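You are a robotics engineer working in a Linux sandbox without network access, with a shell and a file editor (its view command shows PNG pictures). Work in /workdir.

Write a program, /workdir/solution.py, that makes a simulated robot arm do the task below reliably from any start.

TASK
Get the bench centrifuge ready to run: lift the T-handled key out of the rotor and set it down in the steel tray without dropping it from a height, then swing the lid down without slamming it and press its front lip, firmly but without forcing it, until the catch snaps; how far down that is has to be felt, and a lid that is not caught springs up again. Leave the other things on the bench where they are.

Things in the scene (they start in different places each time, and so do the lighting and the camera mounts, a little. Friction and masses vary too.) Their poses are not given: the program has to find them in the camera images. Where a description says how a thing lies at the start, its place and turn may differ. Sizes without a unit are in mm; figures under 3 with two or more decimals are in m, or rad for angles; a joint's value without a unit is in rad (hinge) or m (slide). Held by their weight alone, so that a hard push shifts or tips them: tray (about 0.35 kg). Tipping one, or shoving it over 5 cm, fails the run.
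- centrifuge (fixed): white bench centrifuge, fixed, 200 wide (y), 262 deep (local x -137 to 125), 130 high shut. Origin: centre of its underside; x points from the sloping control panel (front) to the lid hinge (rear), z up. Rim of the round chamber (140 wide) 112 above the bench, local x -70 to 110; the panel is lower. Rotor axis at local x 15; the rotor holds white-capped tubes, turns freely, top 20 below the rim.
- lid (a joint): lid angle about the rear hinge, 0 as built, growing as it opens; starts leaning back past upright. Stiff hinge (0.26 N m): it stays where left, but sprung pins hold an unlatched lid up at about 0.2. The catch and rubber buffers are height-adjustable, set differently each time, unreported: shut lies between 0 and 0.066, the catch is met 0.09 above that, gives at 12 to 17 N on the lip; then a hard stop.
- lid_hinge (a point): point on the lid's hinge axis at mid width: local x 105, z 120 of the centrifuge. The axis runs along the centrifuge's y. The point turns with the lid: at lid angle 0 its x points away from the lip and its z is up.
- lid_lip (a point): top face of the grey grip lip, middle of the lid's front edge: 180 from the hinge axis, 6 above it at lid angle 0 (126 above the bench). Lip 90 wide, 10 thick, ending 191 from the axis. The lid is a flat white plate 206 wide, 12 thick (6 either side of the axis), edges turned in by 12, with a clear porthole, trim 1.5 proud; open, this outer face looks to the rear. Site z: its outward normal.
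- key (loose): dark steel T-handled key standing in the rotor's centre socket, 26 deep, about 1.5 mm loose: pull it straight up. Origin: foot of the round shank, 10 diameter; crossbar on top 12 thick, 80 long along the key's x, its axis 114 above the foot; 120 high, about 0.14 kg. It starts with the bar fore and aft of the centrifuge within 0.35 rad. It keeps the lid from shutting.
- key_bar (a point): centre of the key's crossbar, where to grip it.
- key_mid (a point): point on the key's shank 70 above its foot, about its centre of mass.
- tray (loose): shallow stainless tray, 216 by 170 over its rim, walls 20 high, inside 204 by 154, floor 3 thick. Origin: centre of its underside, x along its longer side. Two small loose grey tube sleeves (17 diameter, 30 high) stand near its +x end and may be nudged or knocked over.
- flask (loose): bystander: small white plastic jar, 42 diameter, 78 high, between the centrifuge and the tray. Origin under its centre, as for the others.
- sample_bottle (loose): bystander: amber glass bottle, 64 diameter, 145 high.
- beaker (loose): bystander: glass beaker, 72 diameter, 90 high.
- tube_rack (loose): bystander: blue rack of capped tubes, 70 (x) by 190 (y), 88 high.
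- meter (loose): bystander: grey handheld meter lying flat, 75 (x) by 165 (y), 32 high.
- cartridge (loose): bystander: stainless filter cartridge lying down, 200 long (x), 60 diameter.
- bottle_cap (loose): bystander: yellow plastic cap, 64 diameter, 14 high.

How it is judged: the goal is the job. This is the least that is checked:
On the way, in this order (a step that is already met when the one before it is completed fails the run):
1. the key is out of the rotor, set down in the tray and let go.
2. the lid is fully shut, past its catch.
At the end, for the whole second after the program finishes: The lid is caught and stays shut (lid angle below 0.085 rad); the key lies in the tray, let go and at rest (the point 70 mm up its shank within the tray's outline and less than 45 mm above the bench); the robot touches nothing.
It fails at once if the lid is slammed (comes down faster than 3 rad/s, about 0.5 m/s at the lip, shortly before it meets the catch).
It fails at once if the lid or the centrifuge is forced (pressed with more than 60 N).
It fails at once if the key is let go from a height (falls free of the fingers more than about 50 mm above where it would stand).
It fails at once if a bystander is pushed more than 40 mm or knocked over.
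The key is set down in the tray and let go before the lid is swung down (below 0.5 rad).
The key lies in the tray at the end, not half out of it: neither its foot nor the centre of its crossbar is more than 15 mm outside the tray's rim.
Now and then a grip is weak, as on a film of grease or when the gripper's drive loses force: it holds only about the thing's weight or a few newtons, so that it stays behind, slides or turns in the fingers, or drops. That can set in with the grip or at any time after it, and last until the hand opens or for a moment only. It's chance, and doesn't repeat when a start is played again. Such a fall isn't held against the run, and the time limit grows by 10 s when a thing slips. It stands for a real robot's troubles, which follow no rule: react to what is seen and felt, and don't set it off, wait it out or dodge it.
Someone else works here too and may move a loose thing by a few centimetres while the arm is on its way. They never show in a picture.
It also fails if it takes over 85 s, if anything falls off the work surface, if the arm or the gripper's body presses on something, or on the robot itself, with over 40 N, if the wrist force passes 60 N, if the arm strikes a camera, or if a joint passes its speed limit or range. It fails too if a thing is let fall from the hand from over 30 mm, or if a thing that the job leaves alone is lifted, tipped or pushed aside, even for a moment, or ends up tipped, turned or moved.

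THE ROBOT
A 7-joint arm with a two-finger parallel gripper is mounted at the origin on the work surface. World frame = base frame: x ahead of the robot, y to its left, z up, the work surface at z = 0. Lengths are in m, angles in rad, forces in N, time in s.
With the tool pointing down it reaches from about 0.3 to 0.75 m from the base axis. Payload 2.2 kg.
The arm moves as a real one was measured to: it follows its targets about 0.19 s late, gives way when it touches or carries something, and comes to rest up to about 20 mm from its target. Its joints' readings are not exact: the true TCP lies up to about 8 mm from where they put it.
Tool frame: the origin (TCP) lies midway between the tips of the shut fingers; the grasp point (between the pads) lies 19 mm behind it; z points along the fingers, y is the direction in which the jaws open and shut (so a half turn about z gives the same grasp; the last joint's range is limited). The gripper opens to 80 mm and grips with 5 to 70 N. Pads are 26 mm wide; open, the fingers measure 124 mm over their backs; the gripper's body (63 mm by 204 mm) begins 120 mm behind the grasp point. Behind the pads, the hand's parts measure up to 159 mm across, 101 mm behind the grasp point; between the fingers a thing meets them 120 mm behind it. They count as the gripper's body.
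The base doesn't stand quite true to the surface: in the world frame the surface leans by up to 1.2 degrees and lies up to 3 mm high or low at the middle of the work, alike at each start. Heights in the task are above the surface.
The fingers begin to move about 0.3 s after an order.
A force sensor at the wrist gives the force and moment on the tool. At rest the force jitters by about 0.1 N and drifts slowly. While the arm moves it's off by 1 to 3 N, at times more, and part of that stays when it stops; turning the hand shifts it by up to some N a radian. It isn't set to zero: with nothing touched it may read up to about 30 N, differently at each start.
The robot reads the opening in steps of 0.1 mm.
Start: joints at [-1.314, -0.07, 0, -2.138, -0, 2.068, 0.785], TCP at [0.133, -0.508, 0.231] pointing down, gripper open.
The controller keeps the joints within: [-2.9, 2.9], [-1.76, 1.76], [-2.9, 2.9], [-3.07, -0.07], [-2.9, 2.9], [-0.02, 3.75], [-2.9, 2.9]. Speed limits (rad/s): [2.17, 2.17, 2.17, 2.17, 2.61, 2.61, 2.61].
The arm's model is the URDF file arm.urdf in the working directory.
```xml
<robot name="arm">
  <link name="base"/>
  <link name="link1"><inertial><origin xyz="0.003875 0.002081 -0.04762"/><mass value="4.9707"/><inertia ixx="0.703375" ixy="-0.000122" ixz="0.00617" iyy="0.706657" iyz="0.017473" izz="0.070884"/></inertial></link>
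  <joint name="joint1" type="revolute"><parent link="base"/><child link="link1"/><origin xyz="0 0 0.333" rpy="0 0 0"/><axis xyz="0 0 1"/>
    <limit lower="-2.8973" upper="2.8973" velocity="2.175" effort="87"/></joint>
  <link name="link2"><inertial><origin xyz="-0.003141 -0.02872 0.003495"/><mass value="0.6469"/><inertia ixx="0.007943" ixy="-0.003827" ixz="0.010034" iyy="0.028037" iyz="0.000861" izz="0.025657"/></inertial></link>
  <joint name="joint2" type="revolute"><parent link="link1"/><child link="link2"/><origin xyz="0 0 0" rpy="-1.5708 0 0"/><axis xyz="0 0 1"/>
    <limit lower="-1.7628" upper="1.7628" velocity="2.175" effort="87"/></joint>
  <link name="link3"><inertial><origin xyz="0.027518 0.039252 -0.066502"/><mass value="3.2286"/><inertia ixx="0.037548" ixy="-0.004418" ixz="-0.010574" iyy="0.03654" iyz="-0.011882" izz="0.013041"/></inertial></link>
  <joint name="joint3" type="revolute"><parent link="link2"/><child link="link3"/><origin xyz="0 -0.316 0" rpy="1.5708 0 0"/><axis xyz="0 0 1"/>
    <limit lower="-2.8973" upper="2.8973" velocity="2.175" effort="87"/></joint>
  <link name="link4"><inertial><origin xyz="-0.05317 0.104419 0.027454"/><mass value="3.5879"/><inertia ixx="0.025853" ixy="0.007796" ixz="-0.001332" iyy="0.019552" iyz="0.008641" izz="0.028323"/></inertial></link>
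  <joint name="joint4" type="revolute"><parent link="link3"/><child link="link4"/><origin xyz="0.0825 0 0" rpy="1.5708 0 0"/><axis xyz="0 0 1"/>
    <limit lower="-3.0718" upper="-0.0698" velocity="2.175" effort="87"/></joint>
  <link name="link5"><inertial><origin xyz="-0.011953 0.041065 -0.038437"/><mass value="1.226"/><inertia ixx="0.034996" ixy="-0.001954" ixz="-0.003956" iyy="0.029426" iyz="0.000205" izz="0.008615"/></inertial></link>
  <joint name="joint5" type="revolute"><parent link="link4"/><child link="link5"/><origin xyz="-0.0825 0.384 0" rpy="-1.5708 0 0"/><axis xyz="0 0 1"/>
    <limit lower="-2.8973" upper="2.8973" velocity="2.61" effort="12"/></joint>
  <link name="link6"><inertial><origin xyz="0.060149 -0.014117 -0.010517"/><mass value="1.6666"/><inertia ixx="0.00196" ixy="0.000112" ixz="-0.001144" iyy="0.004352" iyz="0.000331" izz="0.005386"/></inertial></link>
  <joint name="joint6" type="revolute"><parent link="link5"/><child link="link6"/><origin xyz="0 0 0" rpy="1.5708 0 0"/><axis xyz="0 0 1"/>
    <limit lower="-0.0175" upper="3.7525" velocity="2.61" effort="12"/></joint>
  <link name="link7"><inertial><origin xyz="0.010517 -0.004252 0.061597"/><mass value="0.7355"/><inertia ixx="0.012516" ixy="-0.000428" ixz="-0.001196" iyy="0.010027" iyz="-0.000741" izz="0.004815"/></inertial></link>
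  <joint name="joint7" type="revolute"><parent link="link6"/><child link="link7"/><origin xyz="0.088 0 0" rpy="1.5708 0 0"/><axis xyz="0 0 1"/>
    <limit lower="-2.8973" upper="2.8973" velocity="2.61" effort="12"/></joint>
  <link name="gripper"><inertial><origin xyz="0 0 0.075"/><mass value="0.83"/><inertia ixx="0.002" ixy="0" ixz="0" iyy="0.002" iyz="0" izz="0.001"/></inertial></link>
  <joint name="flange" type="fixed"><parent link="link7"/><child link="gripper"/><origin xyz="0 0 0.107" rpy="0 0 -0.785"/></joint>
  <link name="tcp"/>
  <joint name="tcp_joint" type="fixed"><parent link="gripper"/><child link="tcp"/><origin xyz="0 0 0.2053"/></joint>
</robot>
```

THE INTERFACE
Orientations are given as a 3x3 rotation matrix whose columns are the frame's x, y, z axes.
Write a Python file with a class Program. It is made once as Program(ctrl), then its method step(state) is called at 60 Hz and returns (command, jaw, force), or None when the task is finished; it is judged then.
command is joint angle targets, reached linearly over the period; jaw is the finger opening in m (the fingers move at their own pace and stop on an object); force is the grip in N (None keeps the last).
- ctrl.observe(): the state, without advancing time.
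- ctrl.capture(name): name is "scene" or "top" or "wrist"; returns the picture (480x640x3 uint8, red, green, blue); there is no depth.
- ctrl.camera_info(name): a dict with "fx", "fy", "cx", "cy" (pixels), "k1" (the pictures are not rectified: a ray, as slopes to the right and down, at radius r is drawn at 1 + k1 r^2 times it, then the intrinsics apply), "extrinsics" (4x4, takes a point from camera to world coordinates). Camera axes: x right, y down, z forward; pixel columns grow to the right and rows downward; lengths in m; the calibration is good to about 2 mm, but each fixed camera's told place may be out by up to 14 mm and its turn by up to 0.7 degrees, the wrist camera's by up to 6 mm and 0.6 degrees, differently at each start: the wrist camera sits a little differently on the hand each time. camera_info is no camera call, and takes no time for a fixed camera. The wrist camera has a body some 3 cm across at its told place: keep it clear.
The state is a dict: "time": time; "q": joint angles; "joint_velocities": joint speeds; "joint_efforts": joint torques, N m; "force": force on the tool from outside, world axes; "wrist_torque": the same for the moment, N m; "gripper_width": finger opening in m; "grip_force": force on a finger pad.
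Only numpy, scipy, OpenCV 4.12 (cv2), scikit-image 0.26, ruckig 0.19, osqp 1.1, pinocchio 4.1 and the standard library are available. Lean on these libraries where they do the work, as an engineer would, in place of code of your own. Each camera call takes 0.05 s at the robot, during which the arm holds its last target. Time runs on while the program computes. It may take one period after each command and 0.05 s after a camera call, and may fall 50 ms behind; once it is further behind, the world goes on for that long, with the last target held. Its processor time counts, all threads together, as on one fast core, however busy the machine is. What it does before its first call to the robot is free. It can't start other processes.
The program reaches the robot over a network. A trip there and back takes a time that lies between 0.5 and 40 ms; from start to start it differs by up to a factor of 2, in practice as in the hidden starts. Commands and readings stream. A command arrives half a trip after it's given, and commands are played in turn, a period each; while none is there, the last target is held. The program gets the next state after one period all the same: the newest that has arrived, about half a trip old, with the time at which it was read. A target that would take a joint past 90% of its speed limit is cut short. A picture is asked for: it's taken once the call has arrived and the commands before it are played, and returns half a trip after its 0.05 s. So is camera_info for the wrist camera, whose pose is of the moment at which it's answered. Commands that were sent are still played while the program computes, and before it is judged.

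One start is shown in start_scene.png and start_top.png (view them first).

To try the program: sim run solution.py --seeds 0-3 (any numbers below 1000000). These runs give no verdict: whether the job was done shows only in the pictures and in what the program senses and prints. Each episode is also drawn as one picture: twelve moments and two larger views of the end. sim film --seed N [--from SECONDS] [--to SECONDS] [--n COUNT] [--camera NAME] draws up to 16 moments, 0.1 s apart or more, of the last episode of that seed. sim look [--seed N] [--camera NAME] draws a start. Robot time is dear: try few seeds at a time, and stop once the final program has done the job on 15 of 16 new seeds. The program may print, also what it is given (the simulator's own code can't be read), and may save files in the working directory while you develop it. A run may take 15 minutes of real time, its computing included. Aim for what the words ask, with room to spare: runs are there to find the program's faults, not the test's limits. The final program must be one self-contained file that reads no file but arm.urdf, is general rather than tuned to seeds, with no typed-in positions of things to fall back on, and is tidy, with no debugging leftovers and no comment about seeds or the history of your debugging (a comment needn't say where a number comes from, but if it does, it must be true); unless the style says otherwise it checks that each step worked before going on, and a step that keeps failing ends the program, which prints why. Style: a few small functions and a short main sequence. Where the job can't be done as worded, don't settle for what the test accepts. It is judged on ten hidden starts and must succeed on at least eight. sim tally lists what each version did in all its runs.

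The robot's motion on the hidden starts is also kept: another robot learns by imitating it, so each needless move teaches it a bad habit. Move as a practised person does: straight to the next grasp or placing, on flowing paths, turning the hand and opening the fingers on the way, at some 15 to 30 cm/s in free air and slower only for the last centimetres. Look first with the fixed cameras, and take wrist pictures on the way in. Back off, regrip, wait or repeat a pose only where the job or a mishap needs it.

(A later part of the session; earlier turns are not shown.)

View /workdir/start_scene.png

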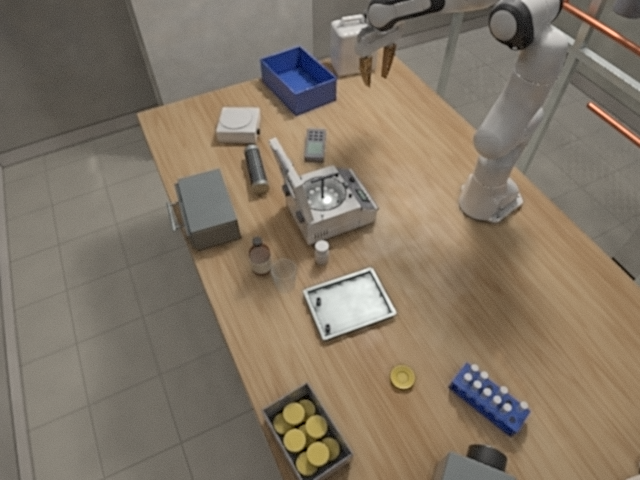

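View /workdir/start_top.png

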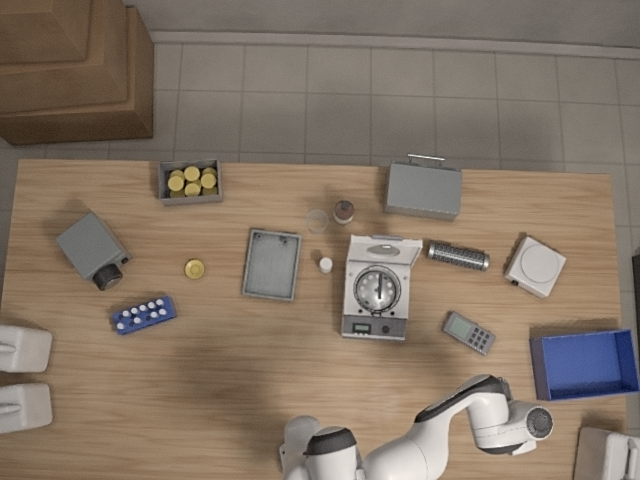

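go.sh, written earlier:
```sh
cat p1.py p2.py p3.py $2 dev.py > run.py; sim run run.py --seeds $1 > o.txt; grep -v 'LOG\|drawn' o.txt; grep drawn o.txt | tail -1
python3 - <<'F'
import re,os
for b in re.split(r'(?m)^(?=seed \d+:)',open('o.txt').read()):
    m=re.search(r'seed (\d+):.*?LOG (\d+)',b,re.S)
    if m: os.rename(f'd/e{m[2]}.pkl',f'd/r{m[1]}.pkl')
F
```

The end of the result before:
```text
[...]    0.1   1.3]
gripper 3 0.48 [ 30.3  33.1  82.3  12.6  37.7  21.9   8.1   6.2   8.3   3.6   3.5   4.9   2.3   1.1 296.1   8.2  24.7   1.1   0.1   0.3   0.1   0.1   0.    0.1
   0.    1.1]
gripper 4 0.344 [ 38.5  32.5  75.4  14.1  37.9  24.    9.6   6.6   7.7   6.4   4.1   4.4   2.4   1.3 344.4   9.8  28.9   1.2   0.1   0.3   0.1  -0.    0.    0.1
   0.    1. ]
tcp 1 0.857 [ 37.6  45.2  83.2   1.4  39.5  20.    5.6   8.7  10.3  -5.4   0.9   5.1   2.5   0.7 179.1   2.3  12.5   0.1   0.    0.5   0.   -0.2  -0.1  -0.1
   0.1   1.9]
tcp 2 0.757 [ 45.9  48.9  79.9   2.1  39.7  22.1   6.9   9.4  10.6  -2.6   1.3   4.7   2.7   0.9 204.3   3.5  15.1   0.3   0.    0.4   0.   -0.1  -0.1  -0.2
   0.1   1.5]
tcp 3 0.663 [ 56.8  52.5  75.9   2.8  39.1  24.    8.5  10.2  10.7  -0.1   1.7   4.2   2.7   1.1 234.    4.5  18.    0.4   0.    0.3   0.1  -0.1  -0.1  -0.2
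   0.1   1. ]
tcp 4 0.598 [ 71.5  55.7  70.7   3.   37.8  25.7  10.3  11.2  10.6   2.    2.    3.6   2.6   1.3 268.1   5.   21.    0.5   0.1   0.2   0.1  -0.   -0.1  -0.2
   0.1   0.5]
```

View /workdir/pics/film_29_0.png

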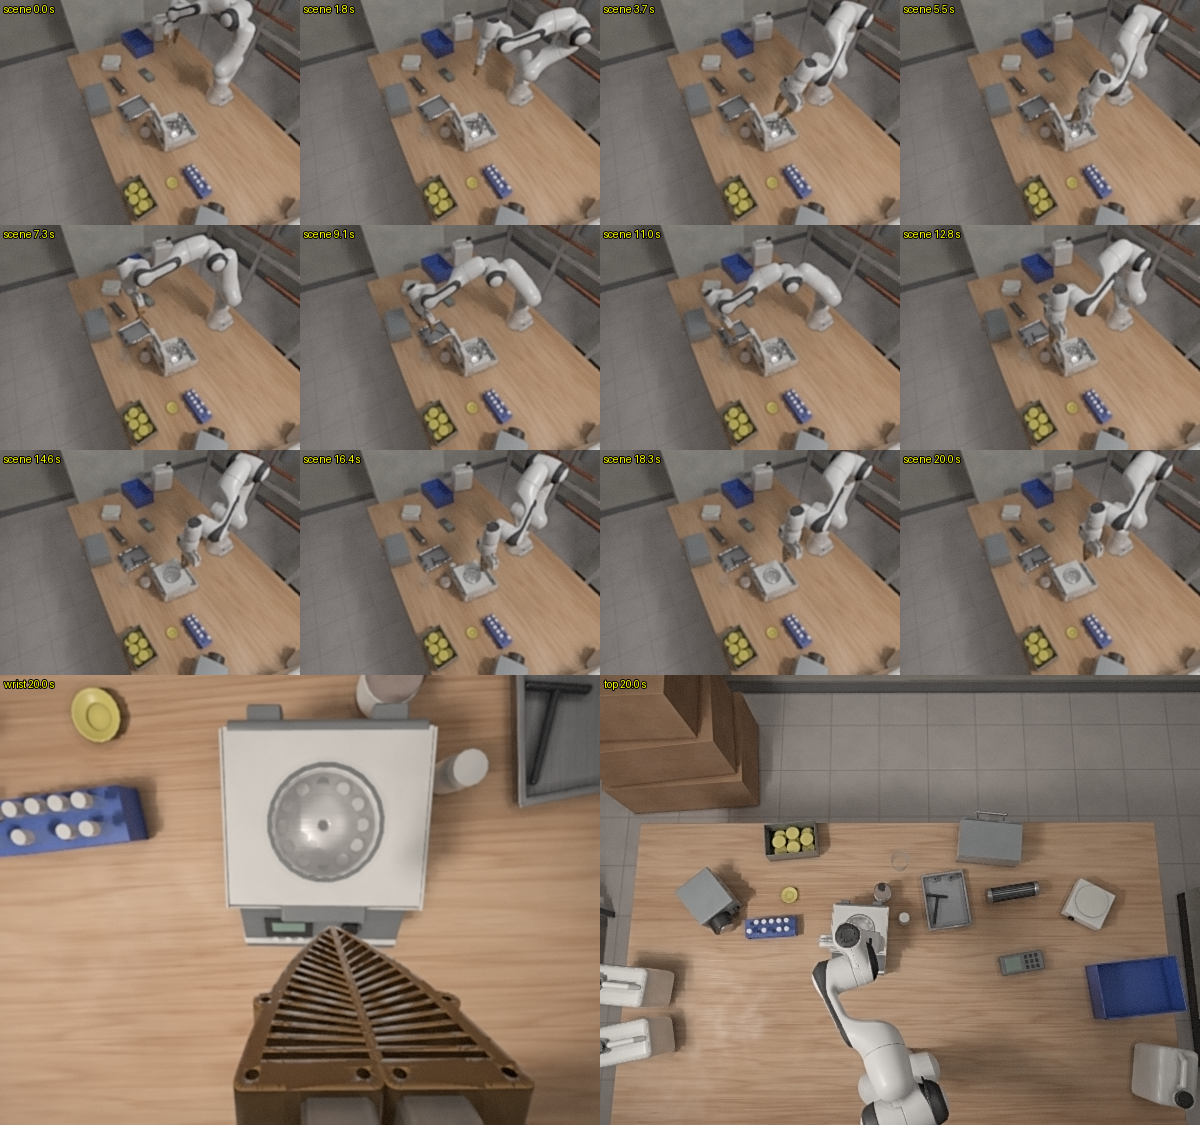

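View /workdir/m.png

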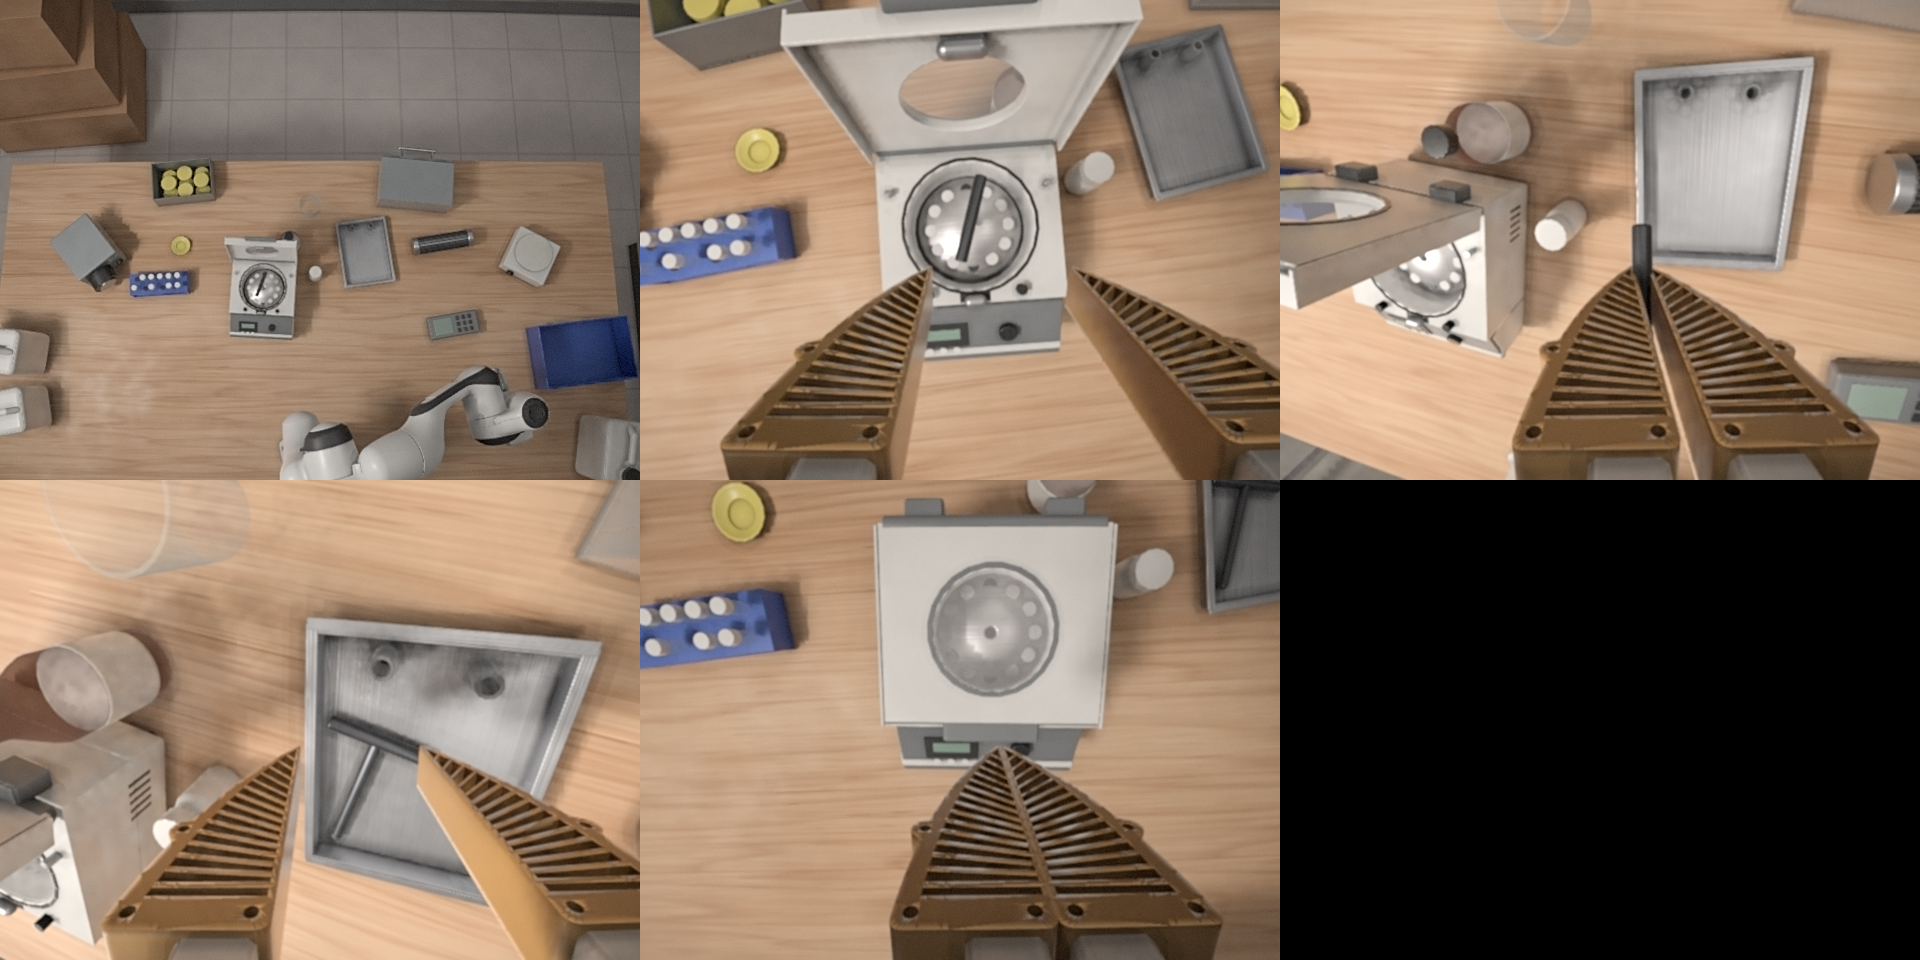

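```bash
cd /workdir; sed -i "s/('gripper','tcp')/('gripper',)/; s/(1,2,3,4)/(5,6,7)/; s/range(5,len/range(8,len/; s/log\[i-5\]\[0\]\['time'\]>.09/log[i-8][0]['time']>.14/" id.py; cat >> id.py <<'E'
# friction / armature
R=[];V=[];Ac=[]
for log in logs:
    q=np.array([l[0]['q'] for l in log]);v=np.array([l[0]['joint_velocities'] for l in log]);a=sg(v,7,2,deriv=1,delta=1/60,axis=0)
    for i,l in enumerate(log):
        if l[0]['time']<14: R.append(l[0]['joint_efforts']-pin.rnea(m,dd,q[i],v[i],a[i]));V.append(v[i]);Ac.append(a[i])
R,V,Ac=map(np.array,(R,V,Ac))
for j in range(7):
    k=abs(V[:,j])>.02;X=np.c_[np.sign(V[k,j]),V[k,j],Ac[k,j],np.ones(k.sum())];s=np.linalg.lstsq(X,R[k,j])[0];print(j,s,(X@s-R[k,j]).std())
E
python3 id.py
```

```text
gripper 5 0.292 [ 50.6  30.6  66.2  14.5  37.8  25.9  11.1   7.2   6.8   8.3   4.3   3.9   2.3   1.4 398.8  10.7  33.1   1.2   0.2   0.4   0.2  -0.1   0.    0.
   0.    0.8]
gripper 6 0.417 [ 66.9  27.5  53.5  12.5  37.7  27.6  12.6   7.8   5.6   8.5   3.9   3.4   2.2   1.4 455.2  10.8  36.5   1.    0.2   0.5   0.2  -0.2   0.   -0.
   0.    0.7]
gripper 7 0.663 [ 84.6  24.2  38.7   7.2  37.6  28.7  13.9   8.    4.5   6.7   2.9   2.8   1.9   1.3 502.6   9.9  37.8   0.7   0.2   0.5   0.3  -0.3   0.   -0.1
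   0.1   0.7]
0 [0.9036 0.0355 0.2634 0.2339] 0.4532689289861529
1 [ 1.1383 -0.1683  0.3002 -1.7626] 0.8493545241784107
2 [0.7048 4.5112 0.2124 0.4152] 0.5313872492616926
3 [0.7406 0.4826 0.1542 2.0966] 0.6112812375493973
4 [0.8049 0.0621 0.0098 0.034 ] 0.1344026670614669
5 [0.6019 0.0892 0.0082 0.6373] 0.23083237624312633
6 [ 0.3727  0.0009  0.0392 -0.0109] 0.024644083226797734
```

```bash
cd /workdir; cat p1.py p2.py > lib.py; cat > tune.py <<'E'
from u import *; import lib
log=pickle.load(open('d/r0.pkl','rb'))[0]
class C:
    def observe(s): return log[0][0]
a=lib.Arm(C()); Q=[];q=log[0][0]['q']
for l in log[:860]: q=a.solve(l[2],q);Q.append(q)
Q=np.array(Q); P=np.array([l[2][:3] for l in log[:860]])
Kq=np.array([44,31,65,16,38,25,10.3]);Kd=np.array([6.8,7.2,7,4.2,4.1,2.3,1.3]);F=np.array([.9,1.1,.8,.8,.8,.6,.37]);B=np.array([.2,-1.7,.3,2.1,0,.6,0]);arm=np.diag([.26,.3,.2,.15,.03,.03,.04])
def sim(ki,kp,ff,l1=.1,l2=.13):
    q=Q[0].copy();v=q*0;cmds=[q.copy()]*5;lag=np.array([q,q,q]);I=q*0;f=q*0;out=[]
    for i,r in enumerate(Q):
        lag[0]+=(r-lag[0])/60/(l1/2);lag[1]+=(lag[0]-lag[1])/60/(l1/2);lag[2]+=(lag[1]-lag[2])/60/l2
        e=lag[2]-q;I+=ki*e/60; vr=(r-Q[max(i-1,0)])*60
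        f+=.3*(np.tanh(vr/.03)-f)
        J=pin.computeFrameJacobian(m,dd,q,m.getFrameId('gripper'),pin.LOCAL_WORLD_ALIGNED);A=J[:3].T@J[:3];Bb=J[3:].T@J[3:]
        K=np.diag(Kq)+380*A+10.5*Bb;D=np.diag(Kd)+31*A+1.2*Bb;M=pin.crba(m,dd,q)+arm;h=1/240;W=np.linalg.inv(M+h*D)
        cmds.append(r+I+kp*e+(ff*f*np.array([.006,.008,0,.009,.017,.018,.013]) if ff>=0 else np.linalg.solve(K,-ff*f*F)))
        for k in range(4):
            v=W@(M@v+h*(K@((cmds[-5]+cmds[-4])/2-q)-B));im=np.zeros(7)
            for it in range(3):
              for j in range(7):
                n=min(max(im[j]-v[j]/W[j,j],-F[j]*h),F[j]*h);v=v+W[:,j]*(n-im[j]);im[j]=n
            q=q+h*v
        out.append(fk(q)[:3,3])
    out=np.array(out);d=np.array([np.linalg.norm(P[max(0,i-40):i+1]-o,axis=1).min() for i,o in enumerate(out)])*1e3
    print(ki,kp,ff,l1,l2,'rms %.1f max %.1f grasp %.1f lift %.1f lay %.1f %.1f lid %.1f'%(np.sqrt((d**2).mean()),d.max(),d[275:290].max(),d[300:340].max(),d[480:620].mean(),d[480:620].max(),d[740:].max()))
for a in [(4,1.2,0,.07,.15),(0,0,0),(1.5,0,0),(1.5,0,1),(1.5,0,-1),(2.5,0,0),(2.5,0,1),(2.5,0,-1),(2,.3,1),(2,.3,-1),(2,0,1,.16,.12),(2,0,-1,.16,.12),(2,0,.7,.16,.12),(2,0.2,1,.16,.12),(2,0,1,.18,.14)]: sim(*a)
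E
OMP_NUM_THREADS=1 python3 tune.py
```

```text
4 1.2 0 0.07 0.15 rms 5.0 max 17.6 grasp 2.1 lift 3.6 lay 4.4 9.4 lid 9.9
0 0 0 0.1 0.13 rms 14.5 max 26.3 grasp 17.3 lift 16.8 lay 17.7 22.8 lid 14.2
1.5 0 0 0.1 0.13 rms 9.1 max 27.0 grasp 5.4 lift 8.6 lay 3.9 9.3 lid 21.5
1.5 0 1 0.1 0.13 rms 9.2 max 29.7 grasp 4.3 lift 6.9 lay 4.3 8.9 lid 22.2
1.5 0 -1 0.1 0.13 rms 7.4 max 23.9 grasp 2.9 lift 4.7 lay 3.7 8.9 lid 15.8
2.5 0 0 0.1 0.13 rms 8.7 max 24.0 grasp 6.9 lift 7.6 lay 3.8 6.3 lid 21.5
2.5 0 1 0.1 0.13 rms 9.2 max 25.9 grasp 7.6 lift 7.5 lay 4.6 9.2 lid 20.6
2.5 0 -1 0.1 0.13 rms 7.3 max 21.7 grasp 4.5 lift 4.5 lay 2.9 6.4 lid 14.8
2 0.3 1 0.1 0.13 rms 7.3 max 24.9 grasp 3.8 lift 4.8 lay 3.5 6.8 lid 16.1
2 0.3 -1 0.1 0.13 rms 5.9 max 19.9 grasp 1.6 lift 3.8 lay 2.5 6.0 lid 11.8
2 0 1 0.16 0.12 rms 10.3 max 27.6 grasp 4.4 lift 5.9 lay 4.6 9.2 lid 21.7
2 0 -1 0.16 0.12 rms 8.9 max 22.6 grasp 3.7 lift 5.8 lay 3.9 9.4 lid 17.0
2 0 0.7 0.16 0.12 rms 10.0 max 26.0 grasp 4.4 lift 6.6 lay 4.3 9.0 lid 21.3
2 0.2 1 0.16 0.12 rms 9.2 max 26.1 grasp 4.3 lift 5.3 lay 4.5 8.9 lid 17.9
2 0 1 0.18 0.14 rms 12.6 max 30.1 grasp 7.4 lift 6.3 lay 5.5 13.0 lid 23.5
```

```bash
cd /workdir; python3 - <<'E'
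s=open('tune.py').read()
a=s.index("        lag[0]+=");b=s.index("        J=pin")
s=s[:a]+"""        acc=l1*l1*(r-lag[0])-2*l1*vd; vd=vd+acc/60; lag[0]+=vd/60; H.append(lag[0].copy())
        e=H[-6]-q;I+=ki*e/60
"""+s[b:]
s=s.replace("out=[]","out=[];vd=q*0;H=[q.copy()]*6")
a=s.index("        cmds.append");b=s.index("        for k in range(4)")
s=s[:a]+"        cmds.append(lag[0]+I+kp*e+np.linalg.solve(K,ff*F*np.tanh(vd/.03)+.7*B+.9*D@vd+l2*M@acc))\n"+s[b:]
s=s[:s.index("for a in [")]+"for a in [(1.5,0,.8,12,1),(1.5,0,.8,12,0),(2,.2,.8,12,1),(2,0,.8,12,.7),(2,0,.8,15,1)]: sim(*a)"
open('tune2.py','w').write(s)
E
OMP_NUM_THREADS=1 python3 tune2.py
```

```text
1.5 0 0.8 12 1 rms 3.6 max 9.9 grasp 2.1 lift 4.6 lay 2.4 4.6 lid 7.9
1.5 0 0.8 12 0 rms 4.1 max 9.7 grasp 3.8 lift 4.2 lay 3.8 8.1 lid 8.3
2 0.2 0.8 12 1 rms 3.3 max 9.4 grasp 1.8 lift 4.0 lay 2.2 3.7 lid 8.0
2 0 0.8 12 0.7 rms 3.1 max 8.5 grasp 1.1 lift 4.8 lay 2.3 3.8 lid 6.4
2 0 0.8 15 1 rms 3.1 max 7.9 grasp 1.8 lift 4.6 lay 2.3 3.9 lid 7.0
```

```bash
cd /workdir; python3 - <<'E'
s=open('p2.py').read()
s=s.replace('''    """Smooth Cartesian motion, with feedback on the joint readings against sag and friction."""
''','''    """Smooth Cartesian motion, with the arm's sag, friction and uneven lag made up for."""

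    # The arm as a spring and damper at each joint and at the flange, fitted to recorded motion.
    JOINT_SPRING = np.diag([44.0, 31, 65, 16, 38, 25, 10.3])
    JOINT_DAMPER = np.diag([6.1, 6.5, 6.3, 3.8, 3.7, 2.1, 1.2])
    FLANGE_SPRING = np.diag([380.0] * 3 + [10.5] * 3)
    FLANGE_DAMPER = np.diag([28.0] * 3 + [1.1] * 3)
    FRICTION = np.array([0.7, 0.9, 0.6, 0.6, 0.65, 0.5, 0.3])
    SAG = np.array([0, -1.2, 0, 1.5, 0, 0.4, 0])
    DELAY_PERIODS, SMOOTHING = 5, 12.0
''')
s=s.replace('''        self.tcp = self.model.getFrameId("tcp")
''','''        self.tcp, self.flange = self.model.getFrameId("tcp"), self.model.getFrameId("gripper")
''')
s=s.replace('''        self.lagged = np.tile(self.joints, (2, 1))
        self.integral, self.trim = np.zeros(7), np.zeros(7)
''','''        self.wanted = deque([self.joints], maxlen=self.DELAY_PERIODS + 1)
        self.rate, self.acceleration, self.trim = np.zeros((3, 7))
''')
a=s.index("    def sense");b=s.index("    def solve")
s=s[:a]+'''    def jacobian(self, joints, frame):
        return pin.computeFrameJacobian(self.model, self.data, joints, frame,
                                        pin.LOCAL_WORLD_ALIGNED)

    def sense(self, state):
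        """Smooth the planned joints and, unless yielding to a contact, trim out what error stays."""
        for _ in range(round((state["time"] - self.state["time"]) / PERIOD)):
            pull = self.SMOOTHING * (self.joints - self.wanted[-1])
            self.acceleration = self.SMOOTHING * (pull - 2 * self.rate)
            self.rate = self.rate + PERIOD * self.acceleration
            self.wanted.append(self.wanted[-1] + PERIOD * self.rate)
        self.state = state
        self.raw_force = self.raw_force + 0.4 * (state["force"] - self.raw_force)
        if not self.yielding:
            self.trim = np.clip(self.trim + 1.8 * PERIOD * (self.wanted[0] - state["q"]), -0.05, 0.05)

    def command(self):
        joints = self.wanted[-1]
        jacobian = self.jacobian(joints, self.flange)
        spring = self.JOINT_SPRING + jacobian.T @ self.FLANGE_SPRING @ jacobian
        damper = self.JOINT_DAMPER + jacobian.T @ self.FLANGE_DAMPER @ jacobian
        torque = (self.SAG + self.FRICTION * np.tanh(self.rate / 0.03) + damper @ self.rate
                  + 0.6 * pin.crba(self.model, self.data, joints) @ self.acceleration)
        targets = np.clip(joints + self.trim + np.linalg.solve(spring, torque),
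                          self.model.lowerPositionLimit + 0.03, self.model.upperPositionLimit - 0.03)
        return targets, self.jaw, self.grip

'''+s[b:]
s=s.replace('''np.vstack([pin.computeFrameJacobian(
                self.model, self.data, joints, self.tcp, pin.LOCAL_WORLD_ALIGNED), np.eye(7)[2]])''','np.vstack([self.jacobian(joints, self.tcp), np.eye(7)[2]])')
s=s.replace('''    def wait(''','''    def touch(self, goal, force, speed=0.04):
        """Move down towards `goal`, giving way, until pushed back with `force`; true if it was."""
        self.yielding = True
        return (yield from self.move(goal, speed, until=lambda: self.force[2] > force))

    def wait(''')
open('p2.py','w').write(s)
s=open('p1.py').read()
s=s.replace("import cv2\n","from collections import deque\nfrom itertools import product\n\nimport cv2\n",1).replace("import least_squares","import differential_evolution, least_squares")
s=s.replace("np.arange(-1.5, 1.5, 0.03)","np.arange(-0.9, 0.91, 0.03)")
s=s.replace('''could not be done."""
''','''could not be done."""


class Slip(Exception):
    """The key is no longer between the fingers."""
''')
s=s.replace("# Key and tray.","# Key and tray. The key's frame is at the middle of its crossbar, x along it, z up the shank.")
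s+='''

def lowered_lid_angle(view, centrifuge):
    """Angle of the lowered lid, from how wide it looks from just above; None if unclear."""
    angles, shifts = np.arange(-0.1, 0.4, 0.01), np.arange(-0.012, 0.0121, 0.001)
    radii = np.linspace(0.10, 0.175, 12)

    def greyness(y):
        local = lid_point(angles[:, None, None], radii, y + shifts[:, None])
        return view.read(view.grey, to_world(centrifuge, local)).mean(axis=2)

    steps = [greyness(s * (LID_HALF - 0.002)) - greyness(s * (LID_HALF + 0.002)) for s in (-1, 1)]
    score = np.clip(steps, 0, 1).prod(axis=0).max(axis=1)
    DBG('shut', score.max(), angles[score.argmax()])
    return angles[score.argmax()] if score.max() > 0.15 else None


def find_flat_key(view, centre, span):
    """Score and frame of the best dark T lying level within `span` of `centre`."""
    step = 0.002
    plane = grid(span, span, step) + centre
    plan = np.dstack([view.read(view.light, plane), view.sees(plane)]).astype(np.float32)
    n = len(plan)
    best = (-np.inf, None)

    def ridge(turned, axis, length):
        light, seen = cv2.split(turned)
        core = np.minimum(np.roll(light, 1, axis), np.roll(light, -1, axis))
        flank = np.minimum(np.roll(light, 4, axis), np.roll(light, -4, axis))
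        contrast = np.where(seen > 0.99, np.clip(4 * (flank - core), -0.5, 1), np.float32(0.3))
        return cv2.blur(contrast, (length, 1) if axis == 0 else (1, length))

    for yaw in np.arange(0, np.pi, np.pi / 32):
        warp = cv2.getRotationMatrix2D((n // 2, n // 2), -np.degrees(yaw), 1)
        turned = cv2.warpAffine(plan, warp, (n, n))
        bar, shank = ridge(turned, 0, 15), ridge(turned, 1, 17)
        for way in (1, -1):
            parts = np.array([np.roll(bar, k, 1) for k in (-12, 12)]
                             + [np.roll(shank, way * k, 0) for k in (14, 31, 48)])
            _, score, _, (j, i) = cv2.minMaxLoc(0.6 * parts.mean(axis=0) + 0.4 * parts.min(axis=0))
            if score > best[0]:
                place = centre + yaw_matrix(yaw) @ [i - n // 2, j - n // 2, 0] * step
                lying = np.array([[0, 0, way], [way, 0, 0], [0, 1, 0.0]])
                best = (score, pin.SE3(yaw_matrix(yaw) @ lying, place))
    DBG('flat', best[0], best[1].translation, best[1].rotation[:, 2])
    return best


def key_contrast(view, places, rotations):
    """How much darker than its background the key would look in each of many poses."""
    parts = []
    for axis, along, radius in ((0, np.linspace(-0.037, 0.037, 10), BAR_RADIUS),
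                                (2, np.linspace(0.003 - SHANK, -0.012, 12), 0.005)):
        direction = rotations[:, None, :, axis]
        spine = places[:, None] + along[:, None] * direction
        across = np.cross(direction, spine - view.info["extrinsics"][:3, 3])
        across *= radius / np.linalg.norm(across, axis=2, keepdims=True)
        light = view.read(view.light, spine + np.multiply.outer([-1.6, -0.5, 0.5, 1.6], across))
        contrast = np.tanh(3 * (light[[0, 3]] - light[[1, 2]])).min(axis=0)
        parts.append(np.where(view.sees(spine), contrast, 0.2))
    return np.hstack(parts).mean(axis=1)


def find_fallen_key(views, near):
    """Frame of the key at any height and slant, from pictures taken at two places; or None."""
    guesses = [find_flat_key(view, np.r_[near[:2], height], 0.22)
               for view, height in product(views, (BAR_RADIUS, 0.05, DECK_Z))]
    best = (0.35, None)
    for _, guess in sorted(guesses, key=lambda guess: -guess[0])[:3]:
        ray = np.mean([view.info["extrinsics"][:3, 3] for view in views], axis=0) - guess.translation
        axes = np.array([[1, 0, 0], [0, 1, 0], ray / ray[2]])

        def poses(x):
            return (guess.translation + x[:3].T @ axes,
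                    Rotation.from_rotvec(x[3:].T).as_matrix() @ guess.rotation)

        def cost(x):
            return -np.mean([key_contrast(view, *poses(x)) for view in views], axis=0)

        bounds = [(-b, b) for b in (0.012, 0.012, 0.045, 0.6, 0.6, 0.2)]
        fit = differential_evolution(cost, bounds, x0=np.zeros(6), maxiter=50, tol=0, rng=0,
                                     polish=False, vectorized=True, updating="deferred")
        place, rotation = poses(fit.x)
        DBG('fallen', -fit.fun, place, rotation[:, 0], rotation[:, 2])
        if -fit.fun > best[0]:
            best = (-fit.fun, pin.SE3(rotation, place))
    return best[1]


def lies_in(tray, key):
    ends = points([0, BAR_HALF, -BAR_HALF], 0, [-SHANK, 0, 0]) @ key.rotation.T + key.translation
    return bool((abs(to_local(tray, ends)) < np.r_[TRAY_HALF + 0.004, 0.05]).all())
'''
open('p1.py','w').write(s)
E
cat > p3.py <<'E'


# ---------------------------------------------------------------- planning

def way_round_lid(centrifuge, start, goal):
    """Hand poses to pass so that the fingers go round the side of the open lid, if need be."""
    line = to_local(centrifuge, np.linspace(start[:3], goal[:3], 40))
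    if not ((abs(line[:, 0] - 0.12) < 0.07) & (abs(line[:, 1]) < LID_HALF + 0.06)).any():
        return []
    beside = (0.04, np.sign(line[-1, 1]) * (LID_HALF + 0.09), line[:, 2].max())
    return [np.r_[to_world(centrifuge, beside), (start[3:] + goal[3:]) / 2]]


def laying_arc(tray, centrifuge):
    """Hand poses that lower the key about its foot until an end of its crossbar lands too.

    The hand leans away from the centrifuge, which also decides the side the key settles on.
    """
    side = np.sign(to_local(tray, centrifuge[:3])[1])
    reach = np.linalg.norm(tray[:2])
    roll, pitch = 0.25 * side, np.interp(reach, (0.64, 0.74), (0.2, -0.1))
    tilts = np.linspace(pitch - PICK_PITCH, np.arctan2(SHANK, BAR_HALF), 16)
    rise = SHANK * np.cos(tilts)
    bars = points(SHANK * np.sin(tilts) - 0.072, 0.022 * side - rise * np.sin(roll),
                  TRAY_FLOOR + 0.004 + rise * np.cos(roll))
    return [hand_pose(bar, (tray[3], roll, pitch)) for bar in to_world(tray, bars)]


def on_lid(centrifuge, angle, y=0.0, gap=0.0):
    """Hand pose with the shut fingertips at the lid's outer face, on the lip once it is low."""
    reach = np.linalg.norm(centrifuge[:2])
    pitch = np.interp(angle, (0.4, 1.6), (0.0, np.interp(reach, (0.5, 0.62), (-0.15, -0.42))))
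    radius = np.interp(angle, (0.4, 1.5), (LIP_RADIUS + 0.002, 0.165))
    place = to_world(centrifuge, lid_point(angle, radius, y, LID_FACE + gap))
    return hand_pose(place, (centrifuge[3], 0, pitch), TIP_CORNER)


def clearance(centrifuge, hand):
    """Least distance of the fingers' roots and the hand's body from the centrifuge and open lid."""
    body = np.array([(x * half_x, y * half_y, z) for half_x, half_y, z in
                     ((0.013, 0.03, -0.05), (0.02, 0.08, -0.12), (0.032, 0.102, -0.14),
                      (0.032, 0.102, -0.19)) for x in (-1, 1) for y in (-1, 0, 1)]
                    + [(0.09, -0.02, -0.17)])
    local = to_local(centrifuge, body @ hand_matrix(hand[3:]).T + hand[:3])
    boxes = (((-0.137, -0.1, -1), (0.125, 0.1, DECK_Z)), ((0.09, -0.103, -1), (0.15, 0.103, 0.312)))
    return min(np.maximum(low - local, local - high).max(axis=1).min() for low, high in boxes)


def regrasp_pose(centrifuge, key):
    """Hand pose for a fallen key: by its shank, or by its crossbar if that leaves more room."""
    options = []
    for (spot, axis, cost), way, lean, heading in product(
            (((0, 0, -0.04), 2, 0), ((0, 0, -0.08), 2, 0.4),
             ((0.024, 0, 0), 0, 0.5), ((-0.024, 0, 0), 0, 0.5)),
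            (1, -1), (0, 0.2, 0.4), np.arange(4) * np.pi / 2):
        place, along = key.act(np.array(spot, float)), way * key.rotation[:, axis]
        down = yaw_matrix(centrifuge[3] + heading) @ [np.sin(lean), 0, -np.cos(lean)]
        jaws = np.cross(down, along) / np.linalg.norm(np.cross(down, along))
        rotation = np.c_[np.cross(jaws, down), jaws, down]
        hand = np.r_[place, Rotation.from_matrix(rotation @ DOWN).as_euler("ZXY")]
        twist = abs(hand[3] - np.arctan2(place[1], place[0]) - 0.3)
        crowding = max(0, 0.018 - clearance(centrifuge, hand))
        if twist < 2.1:
            options.append((cost + lean + 0.2 * twist + 200 * crowding, hand))
    cost, hand = min(options, key=lambda option: option[0])
    if clearance(centrifuge, hand) < 0:
        raise Failure("the key has fallen where the hand cannot get at it")
    return hand


def flat_placing(tray, key, tool):
    """Hand pose that lays a key, picked up with the tool at `tool`, level in the tray."""
    normal = key.rotation[:, 1] * np.sign(key.rotation[2, 1])
    levelling = Rotation.align_vectors([0, 0, 1], normal)[0].as_matrix()
    angles = Rotation.from_matrix(levelling @ tool.rotation @ DOWN).as_euler("ZXY")
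    middle = tool.actInv(key.act(np.array([0, 0, (BAR_RADIUS - SHANK) / 2])))
    place = to_world(tray, (-0.015, 0, TRAY_FLOOR + BAR_RADIUS))
    return hand_pose(place, np.r_[tray[3], np.clip(angles[1:], -0.4, 0.4)], middle)


# --------------------------------------------------------------------- job

class Program:
    def __init__(self, ctrl):
        self.arm = Arm(ctrl)
        self.centrifuge = self.tray = self.lid_angle = None
        self.steps = self.job()

    def step(self, state):
        self.arm.sense(state)
        try:
            next(self.steps)
        except StopIteration:
            return None
        except Failure as reason:
            print("Stopped:", reason)
            return None
        return self.arm.command()

    def job(self):
        self.survey()
        yield from self.put_key_in_tray()
        yield from self.swing_lid()
        yield from self.latch_lid()
        print("Done: the key lies in the tray and the lid is caught.")

    def survey(self):
        for _ in range(TRIES):
            view = self.arm.look("top")
            self.centrifuge, self.tray = find_centrifuge(view), find_tray(view)
            if self.centrifuge is not None and self.tray is not None:
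                self.lid_angle = open_lid_angle(view, self.centrifuge)
                return
        raise Failure("the top camera does not show both the centrifuge and the tray")

    def put_key_in_tray(self):
        fallen = None
        for _ in range(TRIES):
            try:
                if fallen is None:
                    yield from self.pull_key()
                    yield from self.lay_key_down()
                else:
                    yield from self.fetch_key(fallen)
                if (yield from self.leave_tray()):
                    return
            except Slip:
                print("The key slipped out of the fingers.")
            fallen = yield from self.search_for_key()
            if fallen is not None and lies_in(self.tray, fallen):
                return
        raise Failure("the key would not stay in the fingers or in the tray")

    def sight_bar(self):
        """Come in over the rotor; return the grasp of the crossbar seen on the way."""
        for attempt in range(TRIES):
            spot = to_world(self.centrifuge, (-0.025, 0.02 * attempt, 0.245))
            above = np.r_[spot, self.centrifuge[3], 0, PICK_PITCH]
            if np.linalg.norm((spot - self.arm.target[:3])[:2]) > 0.12:
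                yield from self.arm.move(raised(above, 0.04), blend=0.07)
            yield from self.arm.move(above, 0.15, blend=0.008)
            view = self.arm.look()
            centrifuge = find_centrifuge(view, self.centrifuge)
            yaw = None if centrifuge is None else find_bar(view, centrifuge)
            if yaw is not None:
                self.centrifuge = centrifuge
                return hand_pose(to_world(centrifuge, BAR_IN_SOCKET), (yaw, 0, PICK_PITCH))
        raise Failure("the wrist camera does not show the key in the rotor")

    def fingers_empty(self):
        return self.arm.width < 0.004

    def check_hold(self):
        if self.fingers_empty():
            raise Slip

    def close_fingers(self):
        arm = self.arm
        arm.jaw, arm.grip = 0.0, FIRM_GRIP
        yield from arm.wait(1.5, lambda: arm.width < 0.014)
        yield from arm.wait(0.05)

    def pull_key(self):
        """Draw the key straight up out of its socket, gripping afresh if it stays behind."""
        arm = self.arm
        grasp = yield from self.sight_bar()
        for _ in range(TRIES):
            arm.jaw = 0.04
            yield from arm.move(raised(grasp, 0.04), 0.18, blend=0.025)
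            yield from arm.wait(1.0, lambda: arm.width > 0.025)
            yield from arm.move(grasp, 0.12, blend=0.006)
            arm.jaw, arm.grip = 0.0, FIRM_GRIP
            yield from arm.move(grasp, 0.12)
            arm.tare()
            yield from self.close_fingers()
            DBG('grasp', arm.pose - grasp, arm.width, arm.force)
            for speed, blend in ((0.1, 0.085), (0.2, 0.035)):
                yield from arm.move(raised(grasp, 0.11), speed, blend, lambda: (
                    self.fingers_empty() or np.linalg.norm(arm.force) > 25))
            if np.linalg.norm(arm.force) <= 25:
                if not self.fingers_empty():
                    return
                if arm.pose[2] - grasp[2] > 0.045:
                    raise Slip
            print("The key stayed in its socket.")
        raise Failure("the key does not come out of the rotor")

    def carry_to_tray(self, landing):
        """Bring the key to just above the hand pose `landing()`, sighting the tray on the way."""
        arm = self.arm
        above = raised(landing(), 0.16)
        route = way_round_lid(self.centrifuge, arm.target, above) + [above]
        yield from arm.follow(route, 0.28, 0.055, self.check_hold)
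        for height in (0.11, 0.08, 0.05):
            yield from arm.move(landing(), 0.18, height, self.check_hold)
            tray = find_tray(arm.look(), self.tray)
            if tray is not None:
                self.tray = tray
                yield from arm.move(raised(landing(), 0.025), 0.18, 0.02, self.check_hold)
                return
        raise Failure("the tray is no longer where it was seen")

    def lay_key_down(self):
        """Set the key's foot down, then lower its head, letting it turn in a light grip."""
        arm = self.arm
        yield from self.carry_to_tray(lambda: laying_arc(self.tray, self.centrifuge)[0])
        arc = laying_arc(self.tray, self.centrifuge)
        yield from arm.move(arc[0], 0.09, 0.006, self.check_hold)
        arm.tare()
        DBG('arc')

        def landed():
            return self.check_hold() or arm.force[2] > 12

        yield from arm.follow(arc[:4], 0.08, 0.012, landed)
        arm.grip = LIGHT_GRIP
        yield from arm.follow(arc[4:], 0.08, 0.012, landed)
        yield from arm.touch(raised(arc[-1], -0.008), 6, 0.05)
        DBG('open', arm.force, arm.pose - arc[-1])
        arm.jaw = 0.08
        yield from arm.wait(1.5, lambda: arm.width > 0.055)

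    def leave_tray(self):
        """Rise from the released key; true if it is seen lying in the tray."""
        arm = self.arm
        arm.yielding = False
        yield from arm.move(raised(arm.target, 0.2), 0.22, blend=0.07)
        score, key = find_flat_key(arm.look(), self.tray[:3] + [0, 0, TRAY_FLOOR + BAR_RADIUS], 0.12)
        DBG('in tray', to_local(self.tray, key.translation), to_local(self.tray, key.act(np.array([0, 0, -SHANK]))))
        return score > 0.45 and lies_in(self.tray, key)

    def search_for_key(self):
        """Look down from two places; return the key's frame, or None if it is in its socket."""
        arm = self.arm
        near = arm.pose[:3]
        arm.jaw, arm.yielding = 0.08, False
        yield from arm.move(np.r_[arm.target[:2], OVER_LID, arm.target[3:]], blend=0.04)
        views = []
        for x, y in ((-0.09, 0.04), (-0.09, -0.06), (-0.17, -0.02), (0.0, 0.03)):
            spot = near + yaw_matrix(self.centrifuge[3]) @ [x, y, 0]
            yield from arm.move(np.r_[spot[:2], OVER_LID, self.centrifuge[3], 0, -0.1])
            yield from arm.wait(0.25)
            views = views[-1:] + [arm.look()]
            if len(views) < 2:
                continue
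            yaws = [find_bar(view, self.centrifuge) for view in views]
            if None not in yaws and abs(yaws[0] - yaws[1]) < 0.1:
                return None
            key = find_fallen_key(views, near)
            if key is not None:
                tray = find_tray(views[-1], self.tray)
                self.tray = self.tray if tray is None else tray
                return key
        raise Failure("the key has fallen and cannot be seen")

    def fetch_key(self, key):
        """Pick a fallen key up with the fingertips and lay it flat in the tray."""
        arm = self.arm
        grasp = regrasp_pose(self.centrifuge, key)
        DBG('regrasp', grasp)
        arm.jaw = 0.034
        yield from arm.move(np.r_[grasp[:2], OVER_LID, grasp[3:]], blend=0.01)
        yield from arm.move(raised(grasp, 0.025), 0.22, blend=0.002)
        yield from arm.move(raised(grasp, 0.012), 0.04, blend=0.002)
        arm.tare()
        if (yield from arm.touch(raised(grasp, -0.016), 4, 0.03)):
            yield from arm.move(raised(arm.target, 0.004), 0.04)
        yield from self.close_fingers()
        tool = arm.tool
        DBG('regrasped', arm.pose - grasp, arm.width, arm.force)
        arm.yielding = False
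        yield from arm.move(np.r_[grasp[:2], 0.21, grasp[3:]], 0.2, 0.03, self.check_hold)
        yield from self.carry_to_tray(lambda: flat_placing(self.tray, key, tool))
        placing = flat_placing(self.tray, key, tool)
        yield from arm.move(raised(placing, 0.015), 0.08, 0.004, self.check_hold)
        arm.tare()
        yield from arm.touch(raised(placing, -0.02), 5)
        arm.jaw = 0.06
        yield from arm.wait(1.5, lambda: arm.width > 0.025)

    def swing_lid(self):
        """Reach behind the open lid from the side and draw it down almost to its sprung pins."""
        arm, centrifuge = self.arm, self.centrifuge
        arm.jaw, arm.grip = 0.0, FIRM_GRIP
        side = np.sign(to_local(centrifuge, arm.target[:3])[1])
        yield from arm.move(on_lid(centrifuge, self.lid_angle, 0.17 * side, 0.04), blend=0.05)
        yield from arm.move(on_lid(centrifuge, self.lid_angle, 0, 0.03), blend=0.05)
        arm.tare()
        DBG('swing')
        arc = [on_lid(centrifuge, angle) for angle in np.linspace(self.lid_angle, 0.22, 40)]
        if (yield from arm.follow(arc, 0.17, 0.03, lambda: np.linalg.norm(arm.force) > 22)):
            yield from arm.move(raised(arm.pose, 0.08), 0.15)
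            raise Failure("something keeps the lid from swinging down")

    def latch_lid(self):
        """Press the lip through the catch to its stop, then lift off and see that it stays."""
        arm, centrifuge = self.arm, self.centrifuge
        for force in PRESS_FORCES:
            yield from arm.move(on_lid(centrifuge, 0.2), 0.09, blend=0.006)
            arm.tare()
            DBG('press')
            deepest = raised(on_lid(centrifuge, 0.08), -0.075)
            yield from arm.touch(deepest, 7, 0.05)
            catch_height = arm.pose[2]
            yield from arm.touch(deepest, force)
            snapped = catch_height - arm.pose[2] > 0.008
            DBG('pressed', catch_height - centrifuge[2], to_local(centrifuge, arm.tool.act(TIP_CORNER)), arm.force)
            clear = raised(on_lid(centrifuge, 0.08), 0.07)
            yield from arm.move(clear, 0.2, blend=0.04)
            arm.yielding = False
            yield from arm.move(clear, 0.2)
            yield from arm.wait(0.2)
            angle = lowered_lid_angle(arm.look(), centrifuge)
            if snapped if angle is None else angle < (0.17 if snapped else 0.12):
                return
            print("The lid did not catch.")
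        raise Failure("the lid's catch does not hold")
E
python3 - <<'E'
s=open('/workdir/p1.py').read()
s=s.replace("PERIOD = 1 / 60","""PICK_PITCH = -0.35  # leans the hand away from the lid, and slants the key in the fingers
OVER_LID = 0.34  # fingertip height that clears the open lid
FIRM_GRIP, LIGHT_GRIP = 40.0, 7.0
PRESS_FORCES = (20.0, 26.0, 30.0)
TRIES = 4
PERIOD = 1 / 60""")
open('/workdir/p1.py','w').write(s)
E
bash go.sh 1-3; python3 sh.py 1 1.5 30 6
```

```text
seed 1: ran (4.22 s, 0.06 s of it while the program computed)
  peaks (forces smoothed over 0.04 s; joint_speed as a share of its limit): {'wrist_N': 1.28, 'joint_speed': 0.4}
  printed:
    0.00 cent 0.49 1.0 [ 0.448 -0.296 -0.     0.152]
    0.00 tray 0.726 1.0 [ 0.592  0.343  0.    -0.056]
    0.00 lid 0.66 1.66
    1.88 cent 0.386 0.965 [ 0.45  -0.325  0.002  0.132]
    1.88 bar 0.271 0.024 -0.12 0.001
    Traceback (most recent call last):
      File "/workdir/run.py", line 840, in step
        try: r=super().step(st)
               ~~~~~~~~~~~~^^^^
      File "/workdir/run.py", line 598, in step
        next(self.steps)
        ~~~~^^^^^^^^^^^^
      File "/workdir/run.py", line 608, in job
        yield from self.put_key_in_tray()
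      File "/workdir/run.py", line 627, in put_key_in_tray
        yield from self.pull_key()
      File "/workdir/run.py", line 681, in pull_key
        yield from self.close_fingers()
      File "/workdir/run.py", line 666, in close_fingers
        yield from arm.wait(1.5, lambda: arm.width < 0.014)
      File "/workdir/run.py", line 497, in wait
        self.advance(rest, speed + 0.01)
        ~~~~~~~~~~~~^^^^^^^^^^^^^^^^^^^^
      File "/workdir/run.py", line 462, in advance
        result = self.planner.update(self.plan, self.next)
    ruckig.RuckigError: 
    [ruckig] error in step 2 in dof: 2 for t sync: 0.000000 input: 
    inp.synchronization = Synchronization.Phase
    inp.current_position = [0.4714818078221837, -0.3232711748105405, 0.1641639739030813, 0.01213789195400852, 7.794402093227068e-11, -0.35]
    inp.current_velocity = [1.678587206202511e-16, -6.78923991359571e-20, 7.115086233801576e-17, -4.181406922114109e-17, -1.058791184067875e-22, -2.244637310381668e-20]
    inp.current_acceleration = [0, -7.420008617947671e-18, -1.022036730420617e-15, -1.047721479886798e-14, 0, 0]
    inp.target_position = [0.4714818078221837, -0.3232711748105405, 0.1641639739030813, 0.01213789195400852, 7.794402093226221e-11, -0.35]
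    inp.target_velocity = [0, 0, 0, 0, 0, 0]
    inp.target_acceleration = [0, 0, 0, 0, 0, 0]
    inp.max_velocity = [0.005773502691896363, 0.005773502691896363, 0.005773502691896363, 1.2, 1.2, 1.2]
    inp.max_acceleration = [0.8, 0.8, 0.8, 3, 3, 3]
    inp.max_jerk = [6, 6, 6, 20, 20, 20]
    inp.max_position = [inf, inf, inf, inf, inf, inf]
    inp.min_position = [-inf, -inf, -inf, -inf, -inf, -inf]
    
    
seed 2: ran (19.49 s, 0.05 s of it while the program computed)
  peaks (forces smoothed over 0.04 s; joint_speed as a share of its limit): {'wrist_N': 22.11, 'joint_speed': 0.49}
  printed:
    0.00 cent 0.56 1.0 [ 0.452  0.218 -0.    -0.449]
    0.00 tray 0.757 1.0 [ 0.517 -0.255  0.    -0.271]
    0.00 lid 1.029 1.66
    3.38 cent 0.354 0.962 [ 0.437  0.209  0.    -0.452]
    3.38 bar 0.287 0.031 -0.09 0.001
    4.96 grasp [-0.     0.001 -0.001  0.001 -0.001  0.002] 0.009 [ 0.78  -0.881  0.001]
    7.91 tray 0.726 0.846 [ 0.496 -0.272  0.    -0.273]
    8.85 arc
    10.27 open [-0.5   -0.674  6.245] [-0.003 -0.003 -0.     0.01  -0.007  0.001]
    11.87 flat 0.764 [ 0.508 -0.274  0.009] [ 0.773 -0.634  0.   ]
    11.87 in tray [0.012 0.001 0.009] [-0.093  0.047  0.009]
    13.55 swing
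    15.67 press
    16.97 pressed 0.144 [-0.073 -0.002  0.128] [-7.293 -3.757 21.695]
    18.13 shut 0.909 0.03
    Done: the key lies in the tray and the lid is caught.
seed 3: ran (11.99 s, 0.06 s of it while the program computed)
  peaks (forces smoothed over 0.04 s; joint_speed as a share of its limit): {'wrist_N': 6.12, 'joint_speed': 0.61}
  printed:
    0.00 cent 0.557 1.0 [ 0.426 -0.106 -0.     0.324]
    0.00 tray 0.731 1.0 [ 0.561  0.23   0.    -0.204]
    0.00 lid 1.033 1.66
    2.27 cent 0.422 1.0 [ 0.421 -0.096  0.003  0.318]
    2.27 bar 0.297 0.028 -0.09 0.001
    3.77 grasp [ 0.    -0.001 -0.002 -0.003 -0.     0.004] 0.009 [-0.448  0.512  1.139]
    6.43 tray 0.696 0.726 [ 0.575  0.237  0.003 -0.216]
    7.35 arc
    8.83 open [-0.111  1.012  7.301] [-0.002  0.004 -0.001 -0.01   0.009  0.002]
    10.43 flat 0.984 [0.616 0.237 0.012] [0.995 0.098 0.   ]
    10.43 in tray [0.039 0.009 0.009] [-0.069 -0.027  0.009]
    Traceback (most recent call last):
      File "/workdir/run.py", line 840, in step
        try: r=super().step(st)
               ~~~~~~~~~~~~^^^^
      File "/workdir/run.py", line 598, in step
        next(self.steps)
        ~~~~^^^^^^^^^^^^
      File "/workdir/run.py", line 609, in job
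        yield from self.swing_lid()
      File "/workdir/run.py", line 792, in swing_lid
        yield from arm.move(on_lid(centrifuge, self.lid_angle, 0.17 * side, 0.04), blend=0.05)
      File "/workdir/run.py", line 472, in move
        arrived = self.advance(goal, speed)
      File "/workdir/run.py", line 462, in advance
        result = self.planner.update(self.plan, self.next)
    ruckig.RuckigError: 
    [ruckig] error in step 2 in dof: 2 for t sync: 0.807266 input: 
    inp.synchronization = Synchronization.Phase
    inp.current_position = [0.5954650596952457, 0.2057849681028638, 0.1888623194117349, -0.1902452787641258, -0.224557672651414, 0.173842963876405]
    inp.current_velocity = [-0.09068869892661, -0.1026320823637359, 0.1496634648905345, 0.375, 0.3386262431780008, -0.3658034771786454]
    inp.current_acceleration = [-0.4494889659970484, -0.5799658852923716, -0.1082476661920922, 3, 1.834527606367712, -2.393484614495079]
    inp.target_position = [0.5356171386875843, 0.1205901478173136, 0.2851683501853512, 0.3178089384077034, 0, -0.15]
    inp.target_velocity = [0, 0, 0, 0, 0, 0]
    inp.target_acceleration = [0, 0, 0, 0, 0, 0]
    inp.max_velocity = [0.1901310918290073, 0.1901310918290073, 0.1901310918290073, 1.2, 1.2, 1.2]
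    inp.max_acceleration = [0.8, 0.8, 0.8, 3, 3, 3]
    inp.max_jerk = [6, 6, 6, 20, 20, 20]
    inp.max_position = [inf, inf, inf, inf, inf, inf]
    inp.min_position = [-inf, -inf, -inf, -inf, -inf, -inf]
    
    
3 run
seed 3 drawn, picture: /workdir/pics/film_32_3.png
1.51 [ 389. -329.  274.] [ 334.2 -361.3  265.2] [1.1 5.1 0.8] w80.0 g0.0
1.61 [ 405. -320.  273.] [ 355.4 -347.9  268.8] [-0.7  7.  -0.4] w80.0 g0.0
1.71 [ 413. -315.  264.] [ 376.3 -335.8  271.9] [-0.7  5.3  0.6] w80.0 g0.0
1.81 [ 417. -308.  254.] [ 393.9 -325.4  271.9] [-0.5  6.4  2.3] w80.0 g0.0
1.97 [ 421. -302.  247.] [ 411.5 -314.   263.3] [0.9 6.4 2.3] w80.0 g0.0
2.07 [ 429. -301.  241.] [ 416.9 -309.5  256.4] [-0.1  5.6  1. ] w80.0 g0.0
2.17 [ 441. -306.  231.] [ 421.5 -305.8  250.5] [-0.3  6.2  0.7] w80.0 g0.0
2.27 [ 453. -312.  221.] [ 427.3 -303.8  244.3] [0.2 6.2 1.1] w78.9 g0.0
2.37 [ 464. -317.  210.] [ 435.7 -305.6  236.8] [-0.  6.  2.] w70.8 g0.0
2.47 [ 471. -319.  199.] [ 445.9 -309.3  227.4] [-0.5  4.5  1.7] w61.0 g0.0
2.57 [ 471. -320.  187.] [ 456.6 -313.4  216.8] [0.1 5.7 1. ] w51.0 g0.0
2.67 [ 471. -321.  175.] [ 465.2 -316.4  204.9] [0.8 5.4 2.6] w42.1 g0.0
2.77 [ 471. -322.  166.] [ 470.1 -318.3  192.3] [0.  4.8 2.1] w40.3 g0.0
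2.87 [ 471. -323.  164.] [ 472.6 -320.5  180.5] [0.5 5.3 1.3] w40.0 g0.0
```

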